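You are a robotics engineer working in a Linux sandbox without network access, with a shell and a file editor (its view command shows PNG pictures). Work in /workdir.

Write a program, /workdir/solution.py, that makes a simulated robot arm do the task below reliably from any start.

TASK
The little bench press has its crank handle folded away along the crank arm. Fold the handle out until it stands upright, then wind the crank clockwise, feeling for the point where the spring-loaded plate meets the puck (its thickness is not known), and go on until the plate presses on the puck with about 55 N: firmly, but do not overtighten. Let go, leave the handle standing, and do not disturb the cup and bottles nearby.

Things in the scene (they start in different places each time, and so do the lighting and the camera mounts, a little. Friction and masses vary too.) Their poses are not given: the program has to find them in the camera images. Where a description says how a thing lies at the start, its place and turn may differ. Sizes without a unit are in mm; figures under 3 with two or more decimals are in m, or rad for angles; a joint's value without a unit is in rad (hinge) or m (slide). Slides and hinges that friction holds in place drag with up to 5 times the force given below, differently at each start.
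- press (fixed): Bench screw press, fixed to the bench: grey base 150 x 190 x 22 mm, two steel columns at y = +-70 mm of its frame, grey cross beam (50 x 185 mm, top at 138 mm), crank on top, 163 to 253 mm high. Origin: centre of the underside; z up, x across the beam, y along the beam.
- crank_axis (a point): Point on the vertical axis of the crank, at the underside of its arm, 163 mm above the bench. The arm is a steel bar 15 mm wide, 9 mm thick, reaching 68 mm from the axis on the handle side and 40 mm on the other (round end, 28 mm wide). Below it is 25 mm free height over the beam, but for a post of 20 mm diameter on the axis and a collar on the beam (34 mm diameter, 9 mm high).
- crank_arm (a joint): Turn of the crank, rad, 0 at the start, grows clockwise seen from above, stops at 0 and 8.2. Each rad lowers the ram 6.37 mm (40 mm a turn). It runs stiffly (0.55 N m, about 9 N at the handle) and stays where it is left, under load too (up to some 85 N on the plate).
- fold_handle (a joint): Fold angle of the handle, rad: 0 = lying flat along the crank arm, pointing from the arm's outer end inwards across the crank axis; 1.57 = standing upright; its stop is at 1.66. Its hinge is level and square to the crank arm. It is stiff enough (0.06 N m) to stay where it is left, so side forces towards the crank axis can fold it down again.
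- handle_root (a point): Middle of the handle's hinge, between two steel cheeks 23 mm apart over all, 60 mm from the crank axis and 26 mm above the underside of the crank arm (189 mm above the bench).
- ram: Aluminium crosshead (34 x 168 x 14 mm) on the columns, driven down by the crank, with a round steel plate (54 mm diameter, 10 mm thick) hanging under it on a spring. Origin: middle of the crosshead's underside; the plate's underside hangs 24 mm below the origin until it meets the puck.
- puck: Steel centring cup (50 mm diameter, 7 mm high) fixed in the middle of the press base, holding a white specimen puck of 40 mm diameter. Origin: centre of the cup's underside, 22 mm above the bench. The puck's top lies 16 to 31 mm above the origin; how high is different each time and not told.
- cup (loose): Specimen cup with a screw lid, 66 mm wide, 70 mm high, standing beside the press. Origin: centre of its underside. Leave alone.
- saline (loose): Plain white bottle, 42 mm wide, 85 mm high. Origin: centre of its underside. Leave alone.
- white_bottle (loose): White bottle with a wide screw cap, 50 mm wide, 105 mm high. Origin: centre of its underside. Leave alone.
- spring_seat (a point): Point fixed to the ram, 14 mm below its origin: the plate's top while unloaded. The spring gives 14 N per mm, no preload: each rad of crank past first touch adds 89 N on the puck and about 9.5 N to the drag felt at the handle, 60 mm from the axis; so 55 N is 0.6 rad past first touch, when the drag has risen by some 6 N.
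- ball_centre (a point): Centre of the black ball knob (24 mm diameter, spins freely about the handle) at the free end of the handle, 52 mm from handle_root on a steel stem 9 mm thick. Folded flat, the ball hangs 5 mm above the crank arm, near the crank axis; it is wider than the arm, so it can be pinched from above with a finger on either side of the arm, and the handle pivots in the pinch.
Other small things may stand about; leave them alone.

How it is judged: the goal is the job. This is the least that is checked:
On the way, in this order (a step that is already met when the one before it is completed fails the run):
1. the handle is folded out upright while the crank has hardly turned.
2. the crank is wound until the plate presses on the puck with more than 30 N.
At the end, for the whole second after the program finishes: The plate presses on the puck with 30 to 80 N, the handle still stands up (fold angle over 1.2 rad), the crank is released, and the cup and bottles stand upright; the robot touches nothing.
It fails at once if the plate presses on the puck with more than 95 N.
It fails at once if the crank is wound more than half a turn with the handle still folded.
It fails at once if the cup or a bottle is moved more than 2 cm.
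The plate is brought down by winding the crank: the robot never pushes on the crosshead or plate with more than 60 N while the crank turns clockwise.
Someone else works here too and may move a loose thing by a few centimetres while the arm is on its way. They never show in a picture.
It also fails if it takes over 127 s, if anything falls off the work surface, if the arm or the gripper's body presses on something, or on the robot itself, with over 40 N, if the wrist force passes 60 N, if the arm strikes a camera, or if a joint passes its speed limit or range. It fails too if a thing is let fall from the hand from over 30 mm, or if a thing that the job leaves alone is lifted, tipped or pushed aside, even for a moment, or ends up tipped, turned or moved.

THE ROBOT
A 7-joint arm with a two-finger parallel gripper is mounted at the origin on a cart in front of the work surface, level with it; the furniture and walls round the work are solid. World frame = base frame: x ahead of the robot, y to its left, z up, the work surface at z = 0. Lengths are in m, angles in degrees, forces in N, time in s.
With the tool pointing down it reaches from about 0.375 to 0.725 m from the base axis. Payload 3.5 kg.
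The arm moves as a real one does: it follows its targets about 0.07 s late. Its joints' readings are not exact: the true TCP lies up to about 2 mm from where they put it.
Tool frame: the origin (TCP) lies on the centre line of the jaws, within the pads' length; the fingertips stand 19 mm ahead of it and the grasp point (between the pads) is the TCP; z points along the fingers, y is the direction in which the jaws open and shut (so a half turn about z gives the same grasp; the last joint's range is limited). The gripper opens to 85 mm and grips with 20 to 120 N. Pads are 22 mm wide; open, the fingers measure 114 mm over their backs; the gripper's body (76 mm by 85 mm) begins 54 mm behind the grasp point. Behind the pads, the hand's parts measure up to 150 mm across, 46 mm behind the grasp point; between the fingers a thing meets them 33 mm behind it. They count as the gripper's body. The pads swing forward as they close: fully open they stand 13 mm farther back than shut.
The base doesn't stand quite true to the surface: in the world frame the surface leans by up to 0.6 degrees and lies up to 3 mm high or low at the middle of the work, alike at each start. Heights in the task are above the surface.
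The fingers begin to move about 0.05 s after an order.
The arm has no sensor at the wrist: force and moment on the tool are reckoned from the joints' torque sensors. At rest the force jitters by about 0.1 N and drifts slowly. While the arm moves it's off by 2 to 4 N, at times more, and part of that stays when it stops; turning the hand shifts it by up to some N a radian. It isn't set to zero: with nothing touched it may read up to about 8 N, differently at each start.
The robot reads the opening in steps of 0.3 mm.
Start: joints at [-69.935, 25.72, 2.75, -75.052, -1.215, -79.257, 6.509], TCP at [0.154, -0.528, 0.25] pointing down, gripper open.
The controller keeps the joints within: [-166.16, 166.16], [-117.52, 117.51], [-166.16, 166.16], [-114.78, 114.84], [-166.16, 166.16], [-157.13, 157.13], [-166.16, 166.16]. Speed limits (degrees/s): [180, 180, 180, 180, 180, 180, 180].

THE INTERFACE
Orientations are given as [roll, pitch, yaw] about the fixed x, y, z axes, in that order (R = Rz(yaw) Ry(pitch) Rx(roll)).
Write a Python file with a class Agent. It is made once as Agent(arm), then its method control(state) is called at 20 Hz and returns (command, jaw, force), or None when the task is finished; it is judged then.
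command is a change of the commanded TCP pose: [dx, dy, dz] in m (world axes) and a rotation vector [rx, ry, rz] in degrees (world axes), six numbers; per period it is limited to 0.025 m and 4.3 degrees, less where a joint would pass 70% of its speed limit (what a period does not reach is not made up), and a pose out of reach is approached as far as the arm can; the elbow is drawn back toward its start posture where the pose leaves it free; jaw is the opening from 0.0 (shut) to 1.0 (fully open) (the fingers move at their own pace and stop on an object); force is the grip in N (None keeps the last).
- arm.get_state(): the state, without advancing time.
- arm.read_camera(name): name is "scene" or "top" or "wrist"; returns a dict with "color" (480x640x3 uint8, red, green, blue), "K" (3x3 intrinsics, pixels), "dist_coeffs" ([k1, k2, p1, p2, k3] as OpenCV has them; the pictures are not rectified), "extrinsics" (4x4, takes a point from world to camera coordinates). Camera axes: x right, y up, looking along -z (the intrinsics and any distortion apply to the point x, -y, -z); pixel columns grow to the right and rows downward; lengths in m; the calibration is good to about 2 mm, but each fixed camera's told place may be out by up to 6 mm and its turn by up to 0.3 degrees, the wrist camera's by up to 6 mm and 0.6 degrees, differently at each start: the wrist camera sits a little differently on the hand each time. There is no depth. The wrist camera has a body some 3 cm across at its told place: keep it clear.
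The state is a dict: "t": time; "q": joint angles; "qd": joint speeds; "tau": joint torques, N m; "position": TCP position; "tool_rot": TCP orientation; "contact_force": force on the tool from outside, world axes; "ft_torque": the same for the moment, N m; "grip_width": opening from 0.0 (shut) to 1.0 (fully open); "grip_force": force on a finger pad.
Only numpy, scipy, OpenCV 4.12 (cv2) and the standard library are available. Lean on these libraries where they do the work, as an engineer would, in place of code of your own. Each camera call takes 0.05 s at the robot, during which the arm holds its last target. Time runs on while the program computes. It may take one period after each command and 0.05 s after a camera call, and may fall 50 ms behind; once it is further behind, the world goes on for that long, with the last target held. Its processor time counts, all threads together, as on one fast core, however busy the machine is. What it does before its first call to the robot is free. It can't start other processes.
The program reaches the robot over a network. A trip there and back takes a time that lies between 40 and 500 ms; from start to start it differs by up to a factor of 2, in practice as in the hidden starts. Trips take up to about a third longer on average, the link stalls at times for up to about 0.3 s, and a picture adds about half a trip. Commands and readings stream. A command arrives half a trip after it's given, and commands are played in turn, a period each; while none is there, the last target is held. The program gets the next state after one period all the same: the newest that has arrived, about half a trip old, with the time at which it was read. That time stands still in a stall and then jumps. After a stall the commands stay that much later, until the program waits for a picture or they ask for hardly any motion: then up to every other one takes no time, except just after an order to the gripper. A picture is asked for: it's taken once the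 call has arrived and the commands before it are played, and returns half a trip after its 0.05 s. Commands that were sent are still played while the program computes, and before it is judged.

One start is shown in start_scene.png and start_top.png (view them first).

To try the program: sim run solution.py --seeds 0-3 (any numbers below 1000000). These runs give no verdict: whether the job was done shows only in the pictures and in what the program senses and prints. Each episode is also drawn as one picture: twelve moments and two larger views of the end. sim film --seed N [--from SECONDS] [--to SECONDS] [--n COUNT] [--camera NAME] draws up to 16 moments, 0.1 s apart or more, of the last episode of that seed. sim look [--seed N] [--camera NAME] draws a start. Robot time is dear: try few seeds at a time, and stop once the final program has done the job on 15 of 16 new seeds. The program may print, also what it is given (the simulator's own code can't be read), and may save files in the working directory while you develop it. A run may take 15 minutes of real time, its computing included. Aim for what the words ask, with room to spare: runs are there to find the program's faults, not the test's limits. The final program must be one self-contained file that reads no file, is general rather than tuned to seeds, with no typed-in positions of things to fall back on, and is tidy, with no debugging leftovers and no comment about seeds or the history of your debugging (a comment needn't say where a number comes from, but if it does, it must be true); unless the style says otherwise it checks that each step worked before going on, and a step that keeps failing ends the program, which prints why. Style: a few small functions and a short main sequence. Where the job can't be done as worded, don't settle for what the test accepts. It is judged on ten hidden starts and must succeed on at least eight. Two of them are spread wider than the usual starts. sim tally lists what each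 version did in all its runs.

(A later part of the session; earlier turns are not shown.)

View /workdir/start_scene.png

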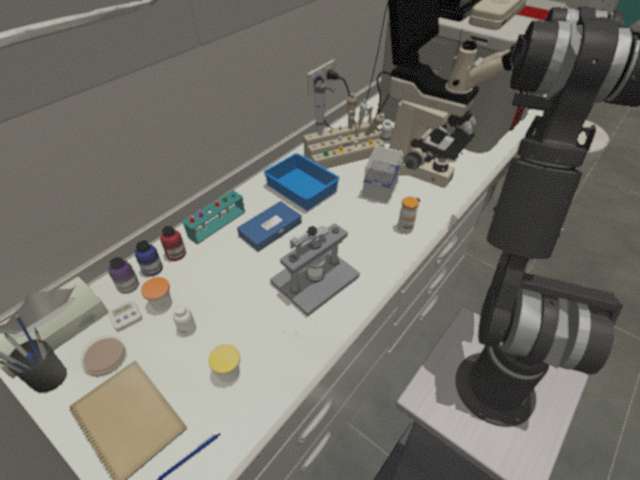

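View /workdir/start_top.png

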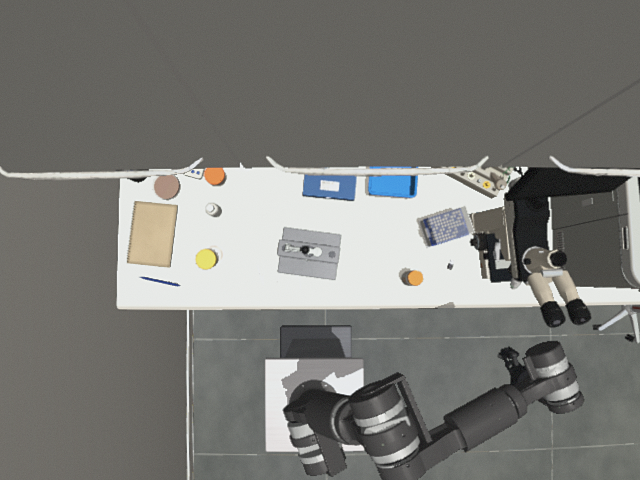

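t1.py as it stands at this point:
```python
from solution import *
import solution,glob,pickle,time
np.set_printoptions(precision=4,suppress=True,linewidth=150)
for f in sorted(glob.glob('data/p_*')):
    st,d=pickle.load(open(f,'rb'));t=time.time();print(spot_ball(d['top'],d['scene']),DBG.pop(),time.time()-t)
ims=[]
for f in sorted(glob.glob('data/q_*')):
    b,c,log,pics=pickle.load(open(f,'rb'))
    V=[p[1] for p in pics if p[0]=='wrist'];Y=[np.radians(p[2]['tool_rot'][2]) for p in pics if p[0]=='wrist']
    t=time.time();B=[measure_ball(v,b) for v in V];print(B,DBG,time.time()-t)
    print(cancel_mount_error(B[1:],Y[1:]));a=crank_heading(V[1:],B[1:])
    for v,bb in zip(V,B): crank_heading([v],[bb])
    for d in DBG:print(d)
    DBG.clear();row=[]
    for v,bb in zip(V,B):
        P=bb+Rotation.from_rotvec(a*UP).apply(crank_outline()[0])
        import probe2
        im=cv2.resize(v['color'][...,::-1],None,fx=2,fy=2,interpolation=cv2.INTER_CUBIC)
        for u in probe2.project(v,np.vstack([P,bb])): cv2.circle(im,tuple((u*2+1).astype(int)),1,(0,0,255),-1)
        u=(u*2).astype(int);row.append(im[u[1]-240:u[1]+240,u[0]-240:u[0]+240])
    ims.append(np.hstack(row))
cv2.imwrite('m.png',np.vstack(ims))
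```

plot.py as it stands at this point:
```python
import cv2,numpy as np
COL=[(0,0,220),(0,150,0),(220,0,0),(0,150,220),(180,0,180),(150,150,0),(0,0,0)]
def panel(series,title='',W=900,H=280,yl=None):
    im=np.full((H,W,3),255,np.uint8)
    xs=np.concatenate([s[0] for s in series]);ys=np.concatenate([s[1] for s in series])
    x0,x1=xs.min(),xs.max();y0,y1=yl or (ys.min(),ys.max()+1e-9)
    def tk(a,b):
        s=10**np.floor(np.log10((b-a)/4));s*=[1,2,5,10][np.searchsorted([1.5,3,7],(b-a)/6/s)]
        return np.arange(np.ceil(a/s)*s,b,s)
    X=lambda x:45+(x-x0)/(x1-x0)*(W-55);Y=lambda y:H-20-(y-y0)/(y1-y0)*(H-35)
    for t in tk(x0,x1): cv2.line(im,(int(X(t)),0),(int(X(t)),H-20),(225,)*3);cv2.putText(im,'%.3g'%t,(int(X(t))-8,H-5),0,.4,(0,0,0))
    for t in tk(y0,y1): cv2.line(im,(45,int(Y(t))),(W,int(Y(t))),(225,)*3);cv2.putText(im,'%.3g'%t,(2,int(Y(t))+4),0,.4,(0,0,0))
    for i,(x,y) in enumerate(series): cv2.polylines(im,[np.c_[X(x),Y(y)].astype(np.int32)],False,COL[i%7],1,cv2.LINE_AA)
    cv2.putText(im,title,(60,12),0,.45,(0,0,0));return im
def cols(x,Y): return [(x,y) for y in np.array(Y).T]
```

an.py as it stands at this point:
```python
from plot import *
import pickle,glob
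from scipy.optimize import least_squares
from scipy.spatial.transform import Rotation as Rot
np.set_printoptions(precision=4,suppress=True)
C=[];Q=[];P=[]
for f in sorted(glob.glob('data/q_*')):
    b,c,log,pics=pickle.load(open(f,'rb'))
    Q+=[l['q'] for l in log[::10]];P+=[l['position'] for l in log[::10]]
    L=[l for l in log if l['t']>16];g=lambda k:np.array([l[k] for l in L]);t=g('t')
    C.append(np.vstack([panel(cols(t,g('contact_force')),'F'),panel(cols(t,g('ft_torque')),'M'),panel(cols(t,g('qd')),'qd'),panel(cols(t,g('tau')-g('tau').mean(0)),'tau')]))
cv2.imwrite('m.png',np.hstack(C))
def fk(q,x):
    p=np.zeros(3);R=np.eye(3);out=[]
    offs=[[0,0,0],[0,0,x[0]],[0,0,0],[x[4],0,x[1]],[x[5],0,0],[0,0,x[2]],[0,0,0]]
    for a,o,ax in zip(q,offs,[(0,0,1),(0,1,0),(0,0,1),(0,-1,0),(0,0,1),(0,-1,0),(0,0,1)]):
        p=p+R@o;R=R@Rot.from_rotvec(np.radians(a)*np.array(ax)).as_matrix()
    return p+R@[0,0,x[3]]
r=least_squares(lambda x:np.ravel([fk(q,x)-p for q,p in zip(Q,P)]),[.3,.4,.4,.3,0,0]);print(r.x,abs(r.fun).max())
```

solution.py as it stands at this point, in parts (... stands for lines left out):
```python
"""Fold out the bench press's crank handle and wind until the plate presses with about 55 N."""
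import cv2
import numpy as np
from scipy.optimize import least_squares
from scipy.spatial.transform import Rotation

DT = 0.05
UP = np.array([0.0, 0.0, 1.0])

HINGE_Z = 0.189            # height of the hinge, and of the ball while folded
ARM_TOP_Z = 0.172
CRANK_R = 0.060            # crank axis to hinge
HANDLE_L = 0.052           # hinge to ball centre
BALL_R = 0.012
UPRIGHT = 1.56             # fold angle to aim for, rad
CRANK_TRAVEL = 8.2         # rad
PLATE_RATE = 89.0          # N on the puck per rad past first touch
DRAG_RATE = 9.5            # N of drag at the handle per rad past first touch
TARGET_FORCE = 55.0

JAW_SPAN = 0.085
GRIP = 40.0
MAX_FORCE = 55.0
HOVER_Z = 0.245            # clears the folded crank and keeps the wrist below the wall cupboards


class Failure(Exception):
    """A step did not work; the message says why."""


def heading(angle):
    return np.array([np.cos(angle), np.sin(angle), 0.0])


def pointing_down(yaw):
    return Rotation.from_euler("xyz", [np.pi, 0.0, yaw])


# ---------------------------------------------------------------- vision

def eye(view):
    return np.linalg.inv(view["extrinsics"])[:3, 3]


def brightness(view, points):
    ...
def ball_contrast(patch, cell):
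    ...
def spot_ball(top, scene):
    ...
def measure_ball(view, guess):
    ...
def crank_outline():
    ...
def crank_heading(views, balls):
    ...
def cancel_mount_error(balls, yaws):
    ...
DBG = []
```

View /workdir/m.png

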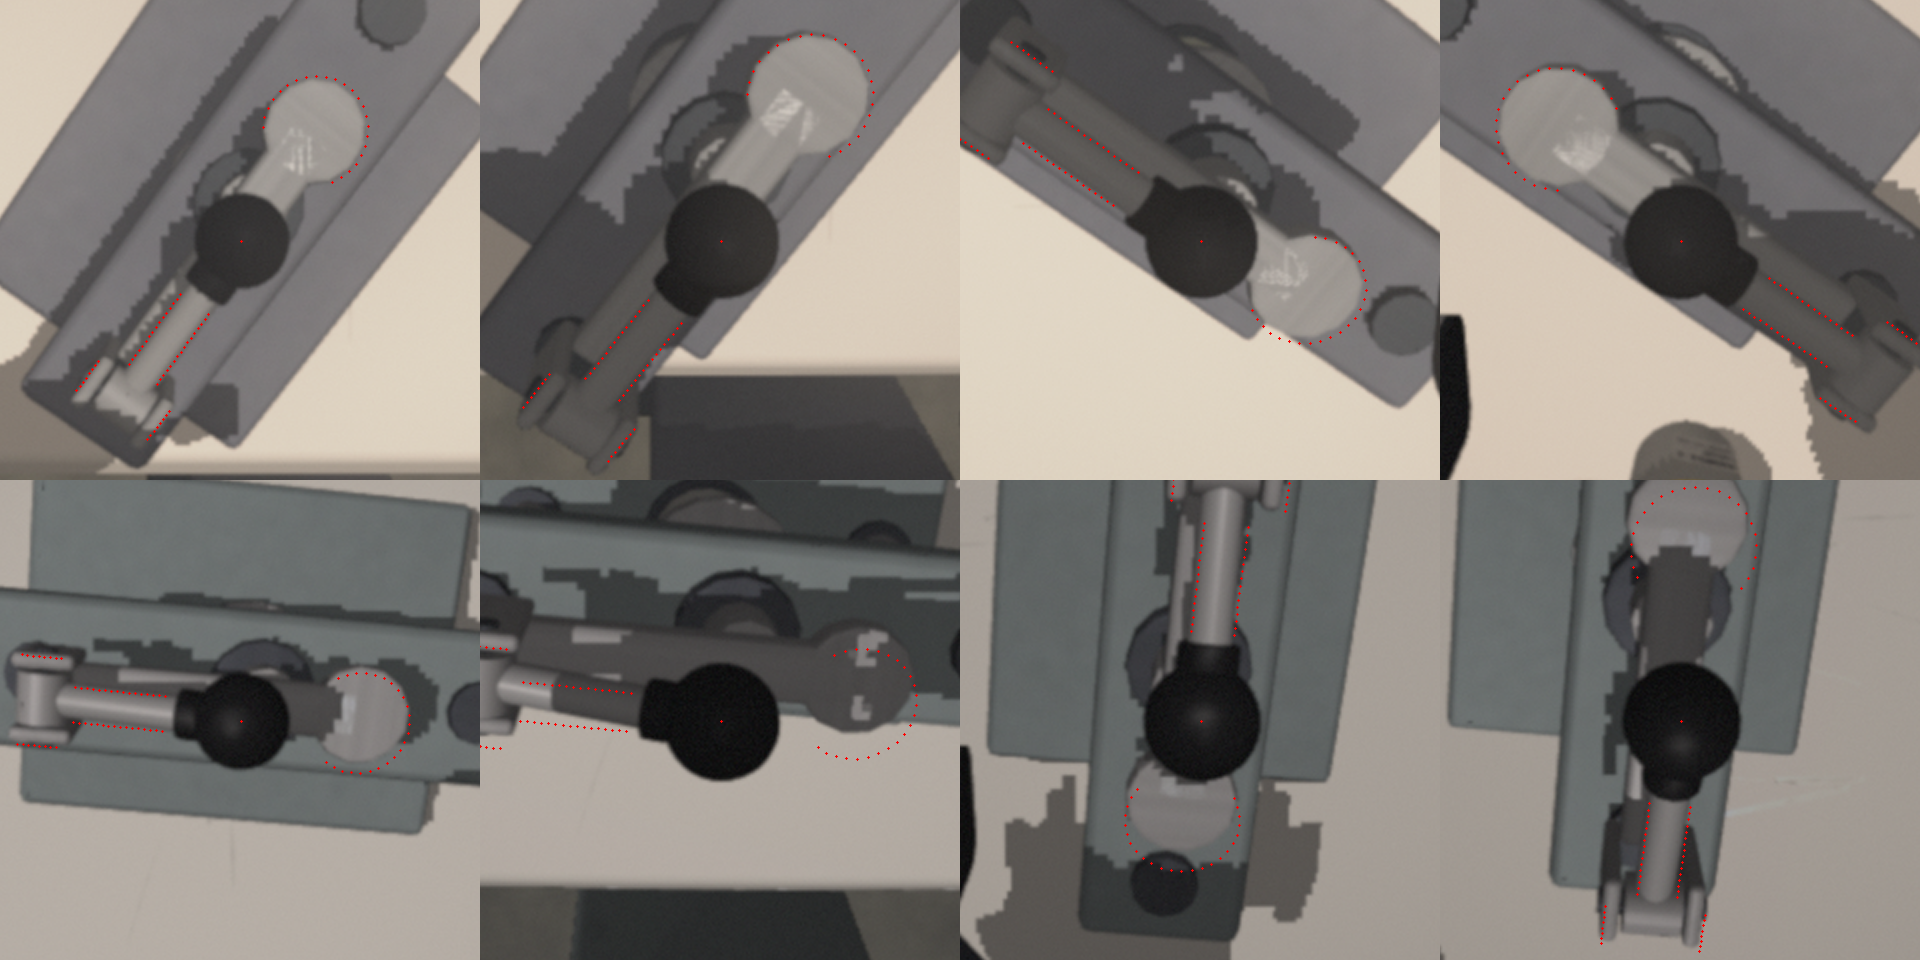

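```bash
cd /workdir; python3 - <<'E'
s=open('solution.py').read()
a=s.index('# ---------------------------------------------------------------- vision')
s=s[:a].replace("import least_squares","import least_squares, minimize")+'''def unit(v):
    return v / np.linalg.norm(v, axis=-1, keepdims=True)


def ball_offset(bearing, fold):
    """Ball centre relative to the crank axis at hinge height."""
    return (CRANK_R - HANDLE_L * np.cos(fold)) * heading(bearing) + HANDLE_L * np.sin(fold) * UP


# ---------------------------------------------------------------- vision

class Picture:
    """A camera picture that is read at world points."""

    def __init__(self, view):
        self.view = view
        self.eye = np.linalg.inv(view["extrinsics"])[:3, 3]
        grey = view["color"].max(2).astype(np.float32)
        self.log_grey = np.log(10 + cv2.GaussianBlur(grey, (0, 0), 0.7))

    def at(self, points):
        """Log brightness at a two-dimensional array of world points."""
        pose, k = self.view["extrinsics"], self.view["K"]
        local = (points @ pose[:3, :3].T + pose[:3, 3]) * [1, -1, -1]
        xy = local[..., :2] / local[..., 2:]
        xy *= 1 + self.view["dist_coeffs"][0] * (xy ** 2).sum(-1, keepdims=True)
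        pixels = (xy @ k[:2, :2].T + k[:2, 2]).astype(np.float32)
        return cv2.remap(self.log_grey, pixels, None, cv2.INTER_LINEAR, borderMode=cv2.BORDER_REPLICATE)

    def at_height(self, point, z):
        """The point at height z on the line of sight through point."""
        return self.eye + (point - self.eye) * (z - self.eye[2]) / (point[2] - self.eye[2])


def ball_contrast(patch, cell):
    """How much darker a ball-sized disc is than all sides around it, at each cell of a patch."""
    n = int(1.5 * BALL_R / cell)
    rows, cols = np.mgrid[-n:n + 1, -n:n + 1] * cell
    r, side = np.hypot(rows, cols) / BALL_R, np.round(np.arctan2(rows, cols) / (np.pi / 2)) % 4
    masks = [r < 0.9] + [(r > 1.1) & (r < 1.5) & (side == k) for k in range(4)]
    disc, *around = [cv2.filter2D(patch, -1, mask / mask.sum()) for mask in masks]
    return (np.min(around, 0) + np.mean(around, 0)) / 2 - disc


def spot_ball(top, scene):
    """Rough place of the ball: a black disc that both fixed cameras see at a height it can have."""
    cell = 0.002
    grid = np.stack(np.meshgrid(np.arange(0.33, 0.73, cell), np.arange(-0.42, 0.42, cell),
                                [HINGE_Z], indexing="ij"), -1)[:, :, 0]
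    above = ball_contrast(top.at(grid), cell)
    best, best_score = None, 0.0
    for z in HINGE_Z + np.arange(0, HANDLE_L, 0.01):
        level = top.at_height(grid, z)
        aslant = cv2.dilate(ball_contrast(scene.at(level), cell), np.ones((9, 9)))
        score = np.where(above > 0.3, above + aslant, 0)
        if score.max() > best_score:
            best, best_score = level.reshape(-1, 3)[score.argmax()], score.max()
    DBG.append(("spot", best, above.max(), best_score))
    return best


def sight_ball(picture, guess):
    """A point on the line of sight through the ball's centre, from its outline near guess."""
    across = np.linalg.svd((guess - picture.eye)[None])[2][1:]
    cell = 0.001
    grid = np.stack(np.mgrid[-48:49, -48:49], -1) * cell
    contrast = ball_contrast(picture.at(guess + grid @ across), cell)[20:-20, 20:-20]
    rough = grid[20:-20, 20:-20].reshape(-1, 2)[contrast.argmax()]

    spokes = np.array([heading(a)[:2] for a in np.linspace(0, 2 * np.pi, 90, endpoint=False)])
    radii = np.arange(0.65, 1.4, 0.01) * BALL_R
    profiles = picture.at(guess + (rough + spokes[:, None] * radii[:, None]) @ across)
    outline = rough + spokes * radii[3 + (profiles[:, 6:] - profiles[:, :-6]).argmax(1), None]
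    fit = least_squares(lambda c: np.linalg.norm(outline - c[:2], axis=1) - c[2],
                        [*rough, BALL_R], loss="cauchy", f_scale=0.0002)
    DBG.append(("ball", contrast.max(), fit.x[2], np.mean(abs(fit.fun) < 0.0005)))
    if np.mean(abs(fit.fun) < 0.0005) < 0.5 or abs(fit.x[2] / BALL_R - 1) > 0.25:
        return None
    return guess + fit.x[:2] @ across


def crank_edges(fold):
    """Points and normals on the rim of the crank arm, and points along the stem, relative to the ball."""
    rim = [([x, y, 0], [0, 1, 0]) for x in np.linspace(0.024, 0.050, 10) for y in (-0.0075, 0.0075)]
    rim += [([-0.026, 0, 0] + 0.014 * heading(a), heading(a)) for a in np.linspace(0.9, 2 * np.pi - 0.9, 36)]
    points, normals = np.array(rim).transpose(1, 0, 2)
    stem = np.outer(np.linspace(0.020, 0.043, 14), [np.cos(fold), 0, -np.sin(fold)])
    return points + (ARM_TOP_Z - HINGE_Z) * UP - ball_offset(0, fold), normals, stem


def outline_match(sightings, bearings, fold, lift, reach):
    """For each bearing, the mean edge strength along the outline of a crank hung on the sighted ball."""
    turns = Rotation.from_rotvec(np.outer(bearings, UP)).as_matrix().transpose(0, 2, 1)
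    rim, normals, stem = (part @ turns for part in crank_edges(fold))
    total = 0
    for picture, sighted in sightings:
        ball = picture.at_height(sighted, HINGE_Z + HANDLE_L * np.sin(fold) + lift)
        flank = unit(np.cross(stem, ball - picture.eye))
        points = ball + np.hstack([rim, stem + STEM_R * flank, stem - STEM_R * flank])
        step = reach * np.hstack([normals, flank, flank])
        edge = abs(picture.at(points + step) - picture.at(points - step))
        total = total + np.tanh(edge / 0.2).mean(1)
    return total / len(sightings)


def fit_crank(sightings):
    """Bearing of the crank arm and fold angle of the handle that fit the wrist pictures best."""
    bearings, folds = np.radians(np.arange(0, 360, 1.5)), np.arange(0, 1.0, 0.05)
    table = np.array([outline_match(sightings, bearings, fold, 0, 0.001) for fold in folds])
    row, col = np.unravel_index(table.argmax(), table.shape)
    rival = table[:, np.cos(bearings - bearings[col]) < np.cos(0.35)].max()
    start = np.array([bearings[col], folds[row], 0])
    fit = minimize(lambda x: -outline_match(sightings, x[:1], x[1], x[2], 0.0005)[0], start,
                   method="Nelder-Mead", bounds=[(None, None), (-0.1, 1.2), (-0.012, 0.012)],
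                   options={"initial_simplex": start + np.eye(4, 3) * [0.02, 0.04, 0.004], "xatol": 0.001})
    DBG.append(("crank", start, fit.x, table.max(), rival, -fit.fun))
    return fit.x[:2] if table.max() > 1.1 * rival else None


def cancel_mount_error(points, yaws):
    """The camera's mounting error turns with the hand and the ball does not: solve for the ball."""
    seen = np.array([complex(x, y) for x, y, _ in points])
    model = np.c_[np.ones(len(yaws)), np.exp(1j * np.array(yaws))]
    fit = np.linalg.lstsq(model, seen, rcond=None)[0]
    DBG.append(("mount", fit[1] * 1000, abs(model @ fit - seen).max() * 1000))
    if abs(model @ fit - seen).max() > 0.002:
        return None
    return np.array([fit[0].real, fit[0].imag, points[0][2]])

DBG = []
'''
s=s.replace("BALL_R = 0.012\n","BALL_R = 0.012\nSTEM_R = 0.0045\n")
open('solution.py','w').write(s)
E
cat > t1.py <<'E'
from solution import *
import solution,glob,pickle,time,probe2
np.set_printoptions(precision=4,suppress=True,linewidth=150)
for f in sorted(glob.glob('data/p_*')):
    st,d=pickle.load(open(f,'rb'));t=time.time();spot_ball(Picture(d['top']),Picture(d['scene']));print(DBG.pop(),time.time()-t)
ims=[]
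for f in sorted(glob.glob('data/q_*')):
    b,c,log,pics=pickle.load(open(f,'rb'))
    V=[Picture(p[1]) for p in pics if p[0]=='wrist'];Y=[np.radians(p[2]['tool_rot'][2]) for p in pics if p[0]=='wrist']
    t=time.time();S=[(v,sight_ball(v,b)) for v in V]
    a,fo=fit_crank(S[1:]);lift=DBG[-1][2][2];print(time.time()-t)
    print(cancel_mount_error([v.at_height(p,HINGE_Z+HANDLE_L*np.sin(fo)) for v,p in S[1:]],Y[1:]))
    fit_crank(S[:2]);fit_crank(S[2:]);fit_crank(S)
    for d in DBG:print(d)
    DBG.clear();row=[]
    for v,bb in S:
        bb=v.at_height(bb,HINGE_Z+HANDLE_L*np.sin(fo)+lift);e=crank_edges(fo)
        P=bb+Rotation.from_rotvec(a*UP).apply(np.vstack([e[0],e[2]]))
        im=cv2.resize(v.view['color'][...,::-1],None,fx=2,fy=2,interpolation=cv2.INTER_CUBIC)
        for u in probe2.project(v.view,np.vstack([P,bb])): cv2.circle(im,tuple((u*2+1).astype(int)),1,(0,0,255),-1)
        u=(u*2).astype(int);row.append(im[u[1]-240:u[1]+240,u[0]-240:u[0]+240])
    ims.append(np.hstack(row))
cv2.imwrite('m.png',np.vstack(ims))
E
python3 t1.py
```

View /workdir/m.png

```text
('spot', array([0.4438, 0.1101, 0.199 ]), np.float32(0.8515191), np.float32(1.7012675)) 0.17522501945495605
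('spot', array([0.713 , 0.2623, 0.239 ]), np.float32(0.7424936), np.float32(0.90361476)) 0.16605329513549805
('spot', array([0.5109, 0.0507, 0.189 ]), np.float32(0.7510171), np.float32(1.2963777)) 0.16434454917907715
('spot', array([ 0.5613, -0.062 ,  0.189 ]), np.float32(0.77583075), np.float32(0.82932854)) 0.1641998291015625
('spot', array([0.5376, 0.0084, 0.199 ]), np.float32(0.8731942), np.float32(1.4505529)) 0.16327214241027832
('spot', array([0.4784, 0.1718, 0.189 ]), np.float32(0.9003296), np.float32(1.9258537)) 0.1616230010986328
0.2277071475982666
[0.4453 0.1095 0.1919]
('ball', np.float32(0.5337086), np.float64(0.011812725627799493), np.float64(0.7444444444444445))
('ball', np.float32(0.570529), np.float64(0.011930662176552566), np.float64(0.7444444444444445))
('ball', np.float32(0.67412186), np.float64(0.011674154935681769), np.float64(0.7888888888888889))
('ball', np.float32(0.63462806), np.float64(0.012006241901693394), np.float64(0.7888888888888889))
('crank', array([2.4871, 0.    , 0.    ]), array([ 2.5031,  0.0561, -0.0054]), np.float32(0.5293851), np.float32(0.39218697), np.float64(0.5022314190864563))
('mount', np.complex128(-0.3720043294902125+4.94023592541897j), np.float64(0.07143197655362751))
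('crank', array([2.5133, 0.    , 0.    ]), array([ 2.5073,  0.075 , -0.0074]), np.float32(0.5502331), np.float32(0.46881223), np.float64(0.5185078978538513))
('crank', array([2.4871, 0.    , 0.    ]), array([ 2.502 ,  0.0513, -0.0053]), np.float32(0.51792383), np.float32(0.42329204), np.float64(0.5011944770812988))
('crank', array([2.5133, 0.05  , 0.    ]), array([ 2.5048,  0.0557, -0.0061]), np.float32(0.52583885), np.float32(0.39733788), np.float64(0.49900877475738525))
0.2378690242767334
[0.4957 0.0551 0.2037]
('ball', np.float32(0.86329937), np.float64(0.012021599098270908), np.float64(0.8111111111111111))
('ball', np.float32(1.2546351), np.float64(0.011946921324928965), np.float64(0.8222222222222222))
('ball', np.float32(0.9190843), np.float64(0.012162944611347622), np.float64(0.8))
('ball', np.float32(1.0242498), np.float64(0.012250733573414066), np.float64(0.8333333333333334))
('crank', array([1.4923, 0.25  , 0.    ]), array([ 1.4866,  0.286 , -0.0104]), np.float32(0.6259255), np.float32(0.44765458), np.float64(0.6306800246238708))
('mount', np.complex128(-1.2961453329218382+0.08337575852335656j), np.float64(0.11051969861612795))
('crank', array([1.4923, 0.25  , 0.    ]), array([ 1.496 ,  0.2621, -0.0089]), np.float32(0.6415551), np.float32(0.5196718), np.float64(0.618143618106842))
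('crank', array([1.5184, 0.2   , 0.    ]), array([ 1.4877,  0.2903, -0.0109]), np.float32(0.6752308), np.float32(0.46772134), np.float64(0.6201784610748291))
('crank', array([1.4399, 0.2   , 0.    ]), array([ 1.4557,  0.2801, -0.0072]), np.float32(0.6369399), np.float32(0.45845592), np.float64(0.5411630868911743))
```

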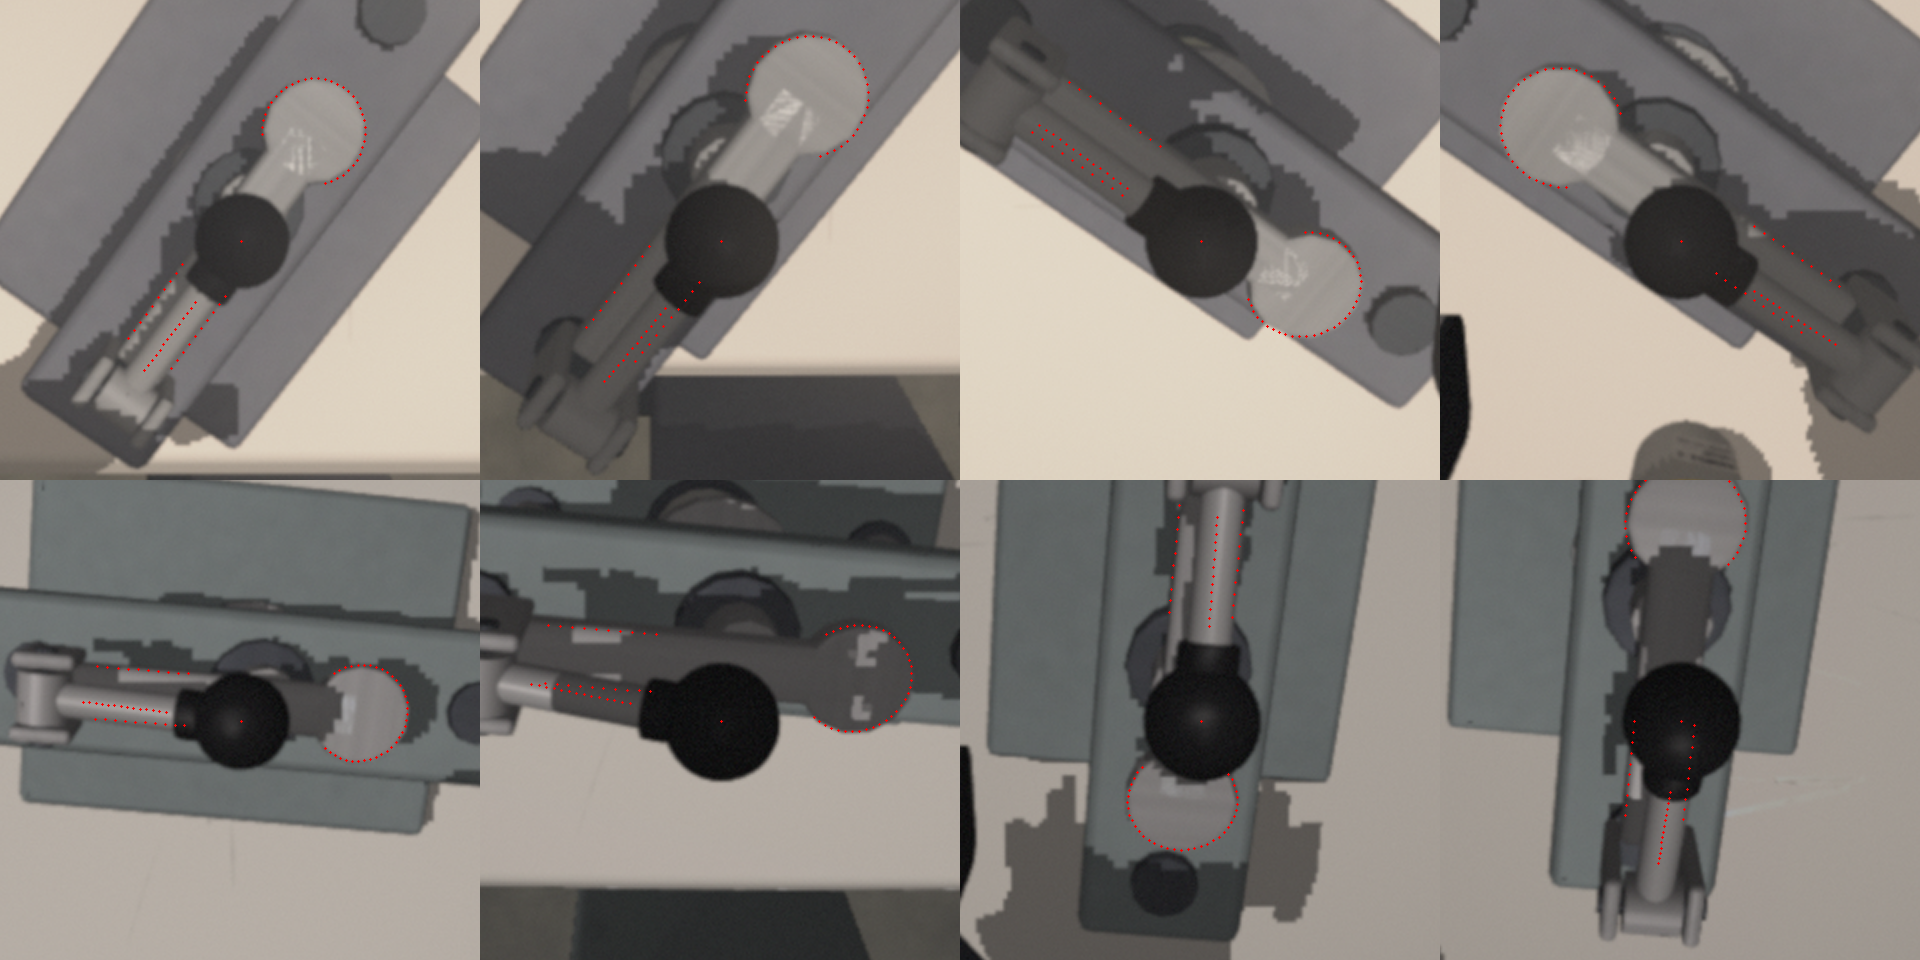

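```bash
cd /workdir; python3 - <<'E'
s=open('solution.py').read()
s=s.replace("/ (point[2] - self.eye[2])","/ (point[..., 2:] - self.eye[2])").replace("np.linspace(0.024, 0.050, 10)","np.linspace(0.030, 0.050, 10)")
s=s.replace("DBG = []\n",'''
# ---------------------------------------------------------------- feeling for the puck

def first_touch(turns, drags):
    """Crank angle at which the drag left its level and began to rise at the spring's rate."""
    recent = turns > max(turns[-1] - 1.6, 0.15)
    if recent.sum() < 20:
        return turns[-1]
    candidates = turns[-1] - np.arange(0, 1.0, 0.01)
    candidates = candidates[candidates > min(0.4, turns[-1] - 0.001)]
    level = drags[recent] - DRAG_RATE * np.maximum(turns[recent] - candidates[:, None], 0)
    return candidates[level.var(1).argmin()]


# ---------------------------------------------------------------- motion

class Hand:
    """The commanded pose of the hand. Its motions are generators of one command per period."""

    def __init__(self, arm, state):
        self.arm, self.state, self.jaw = arm, state, 1.0
        self.zero = np.array(state["contact_force"])
        self.sync()

    def sync(self):
        self.position = np.array(self.state["position"])
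        self.rotation = Rotation.from_euler("xyz", self.state["tool_rot"], degrees=True)

    @property
    def force(self):
        return self.state["contact_force"] - self.zero

    def holds_ball(self):
        return abs(self.state["grip_width"] * JAW_SPAN - 2 * BALL_R) < 0.004

    def step(self, position, rotation=None):
        rotation = self.rotation if rotation is None else rotation
        turn = (rotation * self.rotation.inv()).as_rotvec(degrees=True)
        command = np.r_[position - self.position, turn]
        self.position, self.rotation = np.array(position), rotation
        yield command, self.jaw, GRIP

    def wait(self, seconds):
        """Hold still for that long on the robot's clock; returns the mean force reading."""
        end, readings = self.state["t"] + seconds, []
        while self.state["t"] < end:
            yield from self.step(self.position)
            readings.append(self.state["contact_force"])
        return np.mean(readings[len(readings) // 2:], 0)

    def move(self, position, rotation=None, speed=0.15):
        """Move along a straight line in free air."""
        start, facing = self.position, self.rotation
        turn = np.zeros(3) if rotation is None else (rotation * facing.inv()).as_rotvec()
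        seconds = max(np.linalg.norm(position - start) / speed, np.linalg.norm(turn) / 0.8, 0.5)
        for phase in np.linspace(0, np.pi, int(seconds / DT) + 2)[1:]:
            share = (1 - np.cos(phase)) / 2
            yield from self.step(start + share * (position - start), Rotation.from_rotvec(share * turn) * facing)
            if np.linalg.norm(self.force) > 25:
                raise Failure("the hand ran into something")

    def look(self):
        yield from self.wait(0.3)
        return Picture(self.arm.read_camera("wrist"))

    def give(self, *directions):
        """A small shift that eases the force along directions in which the ball cannot move."""
        if not self.holds_ball():
            raise Failure("the ball slipped out of the fingers")
        if np.linalg.norm(self.force) > MAX_FORCE:
            raise Failure("the handle resists too hard")
        loads = np.array(directions) @ self.force
        return GIVE * DT * (loads - np.clip(loads, -2, 2)) @ directions


# ---------------------------------------------------------------- the job

def retry(attempt, complaint):
    for _ in range(3):
        result = yield from attempt()
        if result is not None:
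            return result
    raise Failure(complaint)


def find_press(hand):
    yield from hand.wait(0.1)
    return spot_ball(*(Picture(hand.arm.read_camera(name)) for name in ("top", "scene")))


def approach(hand, guess):
    """Swing round close to the base, clear of the things on the bench, then out to the press."""
    for bearing in np.radians([-60, -35]):
        yield from hand.move(0.42 * heading(bearing) + 0.29 * UP, speed=0.2)
    yield from hand.move(np.array([min(guess[0], 0.45), guess[1], 0.29]), pointing_down(-np.pi / 2), 0.2)
    yield from hand.wait(1.2)
    hand.sync()


def survey(hand, guess):
    """Look at the crank from three sides; returns its axis at hinge height, bearing and fold angle."""
    yaws = sorted([-np.pi / 2, 0, np.pi / 2], key=lambda y: (pointing_down(y) * hand.rotation.inv()).magnitude())
    sightings = []
    for yaw in yaws:
        yield from hand.move(np.array([*guess[:2], HOVER_Z]), pointing_down(yaw))
        picture = yield from hand.look()
        sightings.append((picture, sight_ball(picture, guess)))
    if any(point is None for _, point in sightings) or (pose := fit_crank(sightings)) is None:
        return None
    height = HINGE_Z + HANDLE_L * np.sin(pose[1])
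    ball = cancel_mount_error([picture.at_height(point, height) for picture, point in sightings], yaws)
    return None if ball is None else (ball - ball_offset(*pose), *pose)


def pinch(hand, ball, bearing):
    """Take the ball from above with a finger on either side of the crank arm."""
    ahead = np.arctan2(ball[1], ball[0])
    yaw = ahead + (bearing - ahead + np.pi / 2) % np.pi - np.pi / 2
    hand.jaw = 0.55
    yield from hand.move(np.array([*ball[:2], HOVER_Z]), pointing_down(yaw))
    yield from hand.move(ball, speed=0.05)
    hand.zero = yield from hand.wait(1.2)
    hand.jaw = 0.0
    yield from hand.wait(1.5)
    return True if hand.holds_ball() else None


def fold_out(hand, bearing, fold):
    """Carry the ball round the hinge until the handle stands; returns where the crank axis was felt."""
    axis = hand.position - ball_offset(bearing, fold)
    for angle in np.r_[[fold] * 20, np.arange(fold, UPRIGHT, 0.25 * DT), [UPRIGHT] * 20]:
        stem = np.sin(angle) * UP - np.cos(angle) * heading(bearing)
        axis += hand.give(stem, heading(bearing + np.pi / 2))
        yield from hand.step(axis + ball_offset(bearing, angle))
    return axis


def wind(hand, axis, bearing):
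    """Wind clockwise, feel where the drag starts to rise, and stop the right angle beyond that."""
    beyond = TARGET_FORCE / PLATE_RATE
    turn, turns, drags, clock = 0.0, [], [], None
    while True:
        if hand.state["t"] != clock:
            clock = hand.state["t"]
            x, y, _ = hand.state["position"] - axis
            felt = np.arctan2(y, x)
            turns.append(turn + (bearing - turn - felt + np.pi) % (2 * np.pi) - np.pi)
            drags.append(hand.force @ heading(felt + np.pi / 2))
        touch = first_touch(np.array(turns), np.array(drags))
        DBG2.append((clock, turn, turns[-1], drags[-1], touch, *axis))
        if turns[-1] > touch + beyond - 0.02:
            return
        if turn > CRANK_TRAVEL:
            raise Failure("the crank reached the end of its travel without the plate meeting the puck")
        turn += DT * np.clip(0.7 * (touch + beyond - turn), 0.03, 0.25)
        axis = axis + hand.give(UP)
        yield from hand.step(axis + ball_offset(bearing - turn, UPRIGHT))


def let_go(hand):
    yield from hand.wait(0.5)
    hand.jaw = 1.0
    yield from hand.wait(1.5)
    tilted = Rotation.from_rotvec([0, -0.3, 0]) * hand.rotation
    yield from hand.move(hand.position + 0.01 * UP, tilted)
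    yield from hand.move(hand.position + [-0.015, 0, 0.045], speed=0.06)
    yield from hand.wait(0.5)


def job(hand):
    guess = yield from retry(lambda: find_press(hand), "the fixed cameras do not show the ball knob")
    yield from approach(hand, guess)
    axis, bearing, fold = yield from retry(lambda: survey(hand, guess), "the crank could not be measured")
    yield from retry(lambda: pinch(hand, axis + ball_offset(bearing, fold), bearing), "the ball could not be pinched")
    axis = yield from fold_out(hand, bearing, fold)
    yield from wind(hand, axis, bearing)
    yield from let_go(hand)


class Agent:
    def __init__(self, arm):
        self.arm, self.hand, self.steps = arm, None, None

    def control(self, state):
        if self.hand is None:
            self.hand = Hand(self.arm, state)
            self.steps = job(self.hand)
        self.hand.state = state
        try:
            return next(self.steps, None)
        except Failure as failure:
            print("Stopped:", failure)
            return None

DBG = []
DBG2 = []
''').replace("MAX_FORCE = 55.0\n","MAX_FORCE = 55.0\nGIVE = 0.00006             # m/s of yielding per N\n")
open('solution.py','w').write(s)
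E
cat > wrap.txt <<'E'

import pickle
_Agent=Agent
class _Arm:
    def __init__(s,arm): s.arm=arm;s.pics=[]
    def get_state(s): return s.arm.get_state()
    def read_camera(s,n):
        c=s.arm.read_camera(n);s.pics.append((n,c,s.arm.get_state()));return c
class Agent(_Agent):
    def __init__(s,arm):
        super().__init__(_Arm(arm));s.log=[];s.post=None;s.wound=None
    def after(s):
        h=s.hand
        if not DBG2: return
        axis=np.array(DBG2[-1][5:8]);b=[d for d in DBG if d[0]=='crank'][-1][2][0]
        return
        yield
    def control(s,st):
        if s.post is None:
            r=super().control(st)
            g=s.steps;name=getattr(g.gi_yieldfrom,'__name__','') if g else ''
            s.log.append(dict(st,cmd=s.hand.position.copy(),tag=name,zero=s.hand.zero))
            if r is not None: return r
            s.post=s.after()
        s.hand.state=st
        r=next(s.post,None)
        if r is None:
            np.set_printoptions(precision=4,suppress=True,linewidth=200,legacy='1.25')
            for d in DBG: print(d)
            if DBG2: print('wind',np.array(DBG2[-1]))
            g=DBG[0][1];n='data/r_%d_%d.pkl'%(g[0]*1000,g[1]*1000);print(n)
            pickle.dump((s.log,s.arm.pics,DBG,DBG2),open(n,'wb'))
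        return r
E
cat > an.py <<'E'
from plot import *
import pickle,sys
C=[]
for f in sys.argv[1:]:
    log,pics,D,W=pickle.load(open(f,'rb'))
    L=[l for l in log if l['t']>15];g=lambda k:np.array([l[k] for l in L]);t=g('t');W=np.array(W)
    w=1900//len(sys.argv[1:]);F=g('contact_force')-g('zero')
    P=[panel(cols(t,F),'F '+f,w),panel(cols(t,g('ft_torque')),'M',w,180),panel([(t,g('grip_width')*85),(t,g('grip_force')),(t,g('cmd')[:,2]*1000-200)],'grip',w,220,yl=(-15,60))]
    if len(W):
        Lw=[l for l in log if l['tag']=='wind'];Fw=np.array([l['contact_force']-l['zero'] for l in Lw]);r=np.array([l['position'] for l in Lw])-W[0,5:8];r[:,2]=0;r/=np.linalg.norm(r,axis=1)[:,None];n=min(len(r),len(W))
        P+=[panel([(W[:,2],W[:,3]),(W[:n,2],(Fw*r).sum(1)[:n]),(W[:n,2],Fw[:n,2])],'drag, radial, z',w,380),panel([(W[:,2],W[:,2]-W[:,4]),(W[:,2],W[:,1]-W[:,2])],'past touch, lead',w,180)]
    else: P+=[np.zeros((560,w,3),np.uint8)]
    C.append(np.vstack(P))
cv2.imwrite('m.png',np.hstack(C))
E
python3 t1.py | head -6; cat solution.py wrap.txt > dev.py; sim run dev.py --seeds 1-2
```

```text
('spot', array([0.4397, 0.117 , 0.199 ]), np.float32(0.8515191), np.float32(1.7353928)) 0.1677250862121582
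('spot', array([ 0.546, -0.172,  0.189]), np.float32(0.7424936), np.float32(1.4290733)) 0.1683659553527832
('spot', array([0.502, 0.058, 0.189]), np.float32(0.7510171), np.float32(1.6230769)) 0.1692965030670166
('spot', array([ 0.5429, -0.0735,  0.199 ]), np.float32(0.77583075), np.float32(1.1187615)) 0.17137742042541504
('spot', array([0.5222, 0.0116, 0.209 ]), np.float32(0.8731942), np.float32(1.483985)) 0.1663341522216797
('spot', array([0.4674, 0.1725, 0.199 ]), np.float32(0.9003296), np.float32(1.9449828)) 0.16570162773132324
seed 1: ran (70.27 s, 0.38 s of it while the program computed)
  peaks (forces smoothed over 0.04 s; joint_speed as a share of its limit): {'wrist_N': 16.01, 'joint_speed': 0.4}
  printed:
    ('spot', array([0.4397, 0.117 , 0.199 ]), 0.84477425, 1.7368162)
    ('ball', 0.63436866, 0.01142802425024704, 0.6888888888888889)
    ('ball', 0.5937815, 0.011367074591417628, 0.7888888888888889)
    ('ball', 0.6593132, 0.011016463504573974, 0.7888888888888889)
    ('crank', array([2.4871, 0.    , 0.    ]), array([ 2.5043,  0.0549, -0.0055]), 0.51610607, 0.39657894, 0.49630865454673767)
    ('mount', (-0.34022389318359614+4.9005097664231245j), 0.04479378048973881)
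    wind [64.6417  5.9763  5.8749 13.734   5.2749  0.4518  0.1051  0.19  ]
    data/r_439_116.pkl
seed 2: ran (60.55 s, 0.41 s of it while the program computed)
  peaks (forces smoothed over 0.04 s; joint_speed as a share of its limit): {'wrist_N': 17.55, 'joint_speed': 0.39}
  printed:
    ('spot', array([0.502, 0.058, 0.189]), 0.753304, 1.620096)
    ('ball', 1.0050533, 0.012224028063621882, 0.8333333333333334)
    ('ball', 1.257643, 0.01192954003932573, 0.8222222222222222)
    ('ball', 0.937433, 0.012151852531286393, 0.8)
    ('crank', array([1.4923, 0.2   , 0.    ]), array([ 1.4947,  0.2505, -0.0073]), 0.65947294, 0.45032874, 0.6238451600074768)
    ('mount', (-2.021153515018831-0.11164981613315787j), 0.12354331159550043)
    wind [54.7917  5.4018  5.3308 15.9656  4.7308  0.495   0.0458  0.1889]
    data/r_502_58.pkl
seed 1 drawn, picture: /workdir/pics/film_10_1.png
seed 2 drawn, picture: /workdir/pics/film_10_2.png
2 run
```

```bash
cd /workdir; python3 an.py data/r_439_116.pkl data/r_502_58.pkl
```

View /workdir/m.png

View /workdir/pics/film_10_1.png

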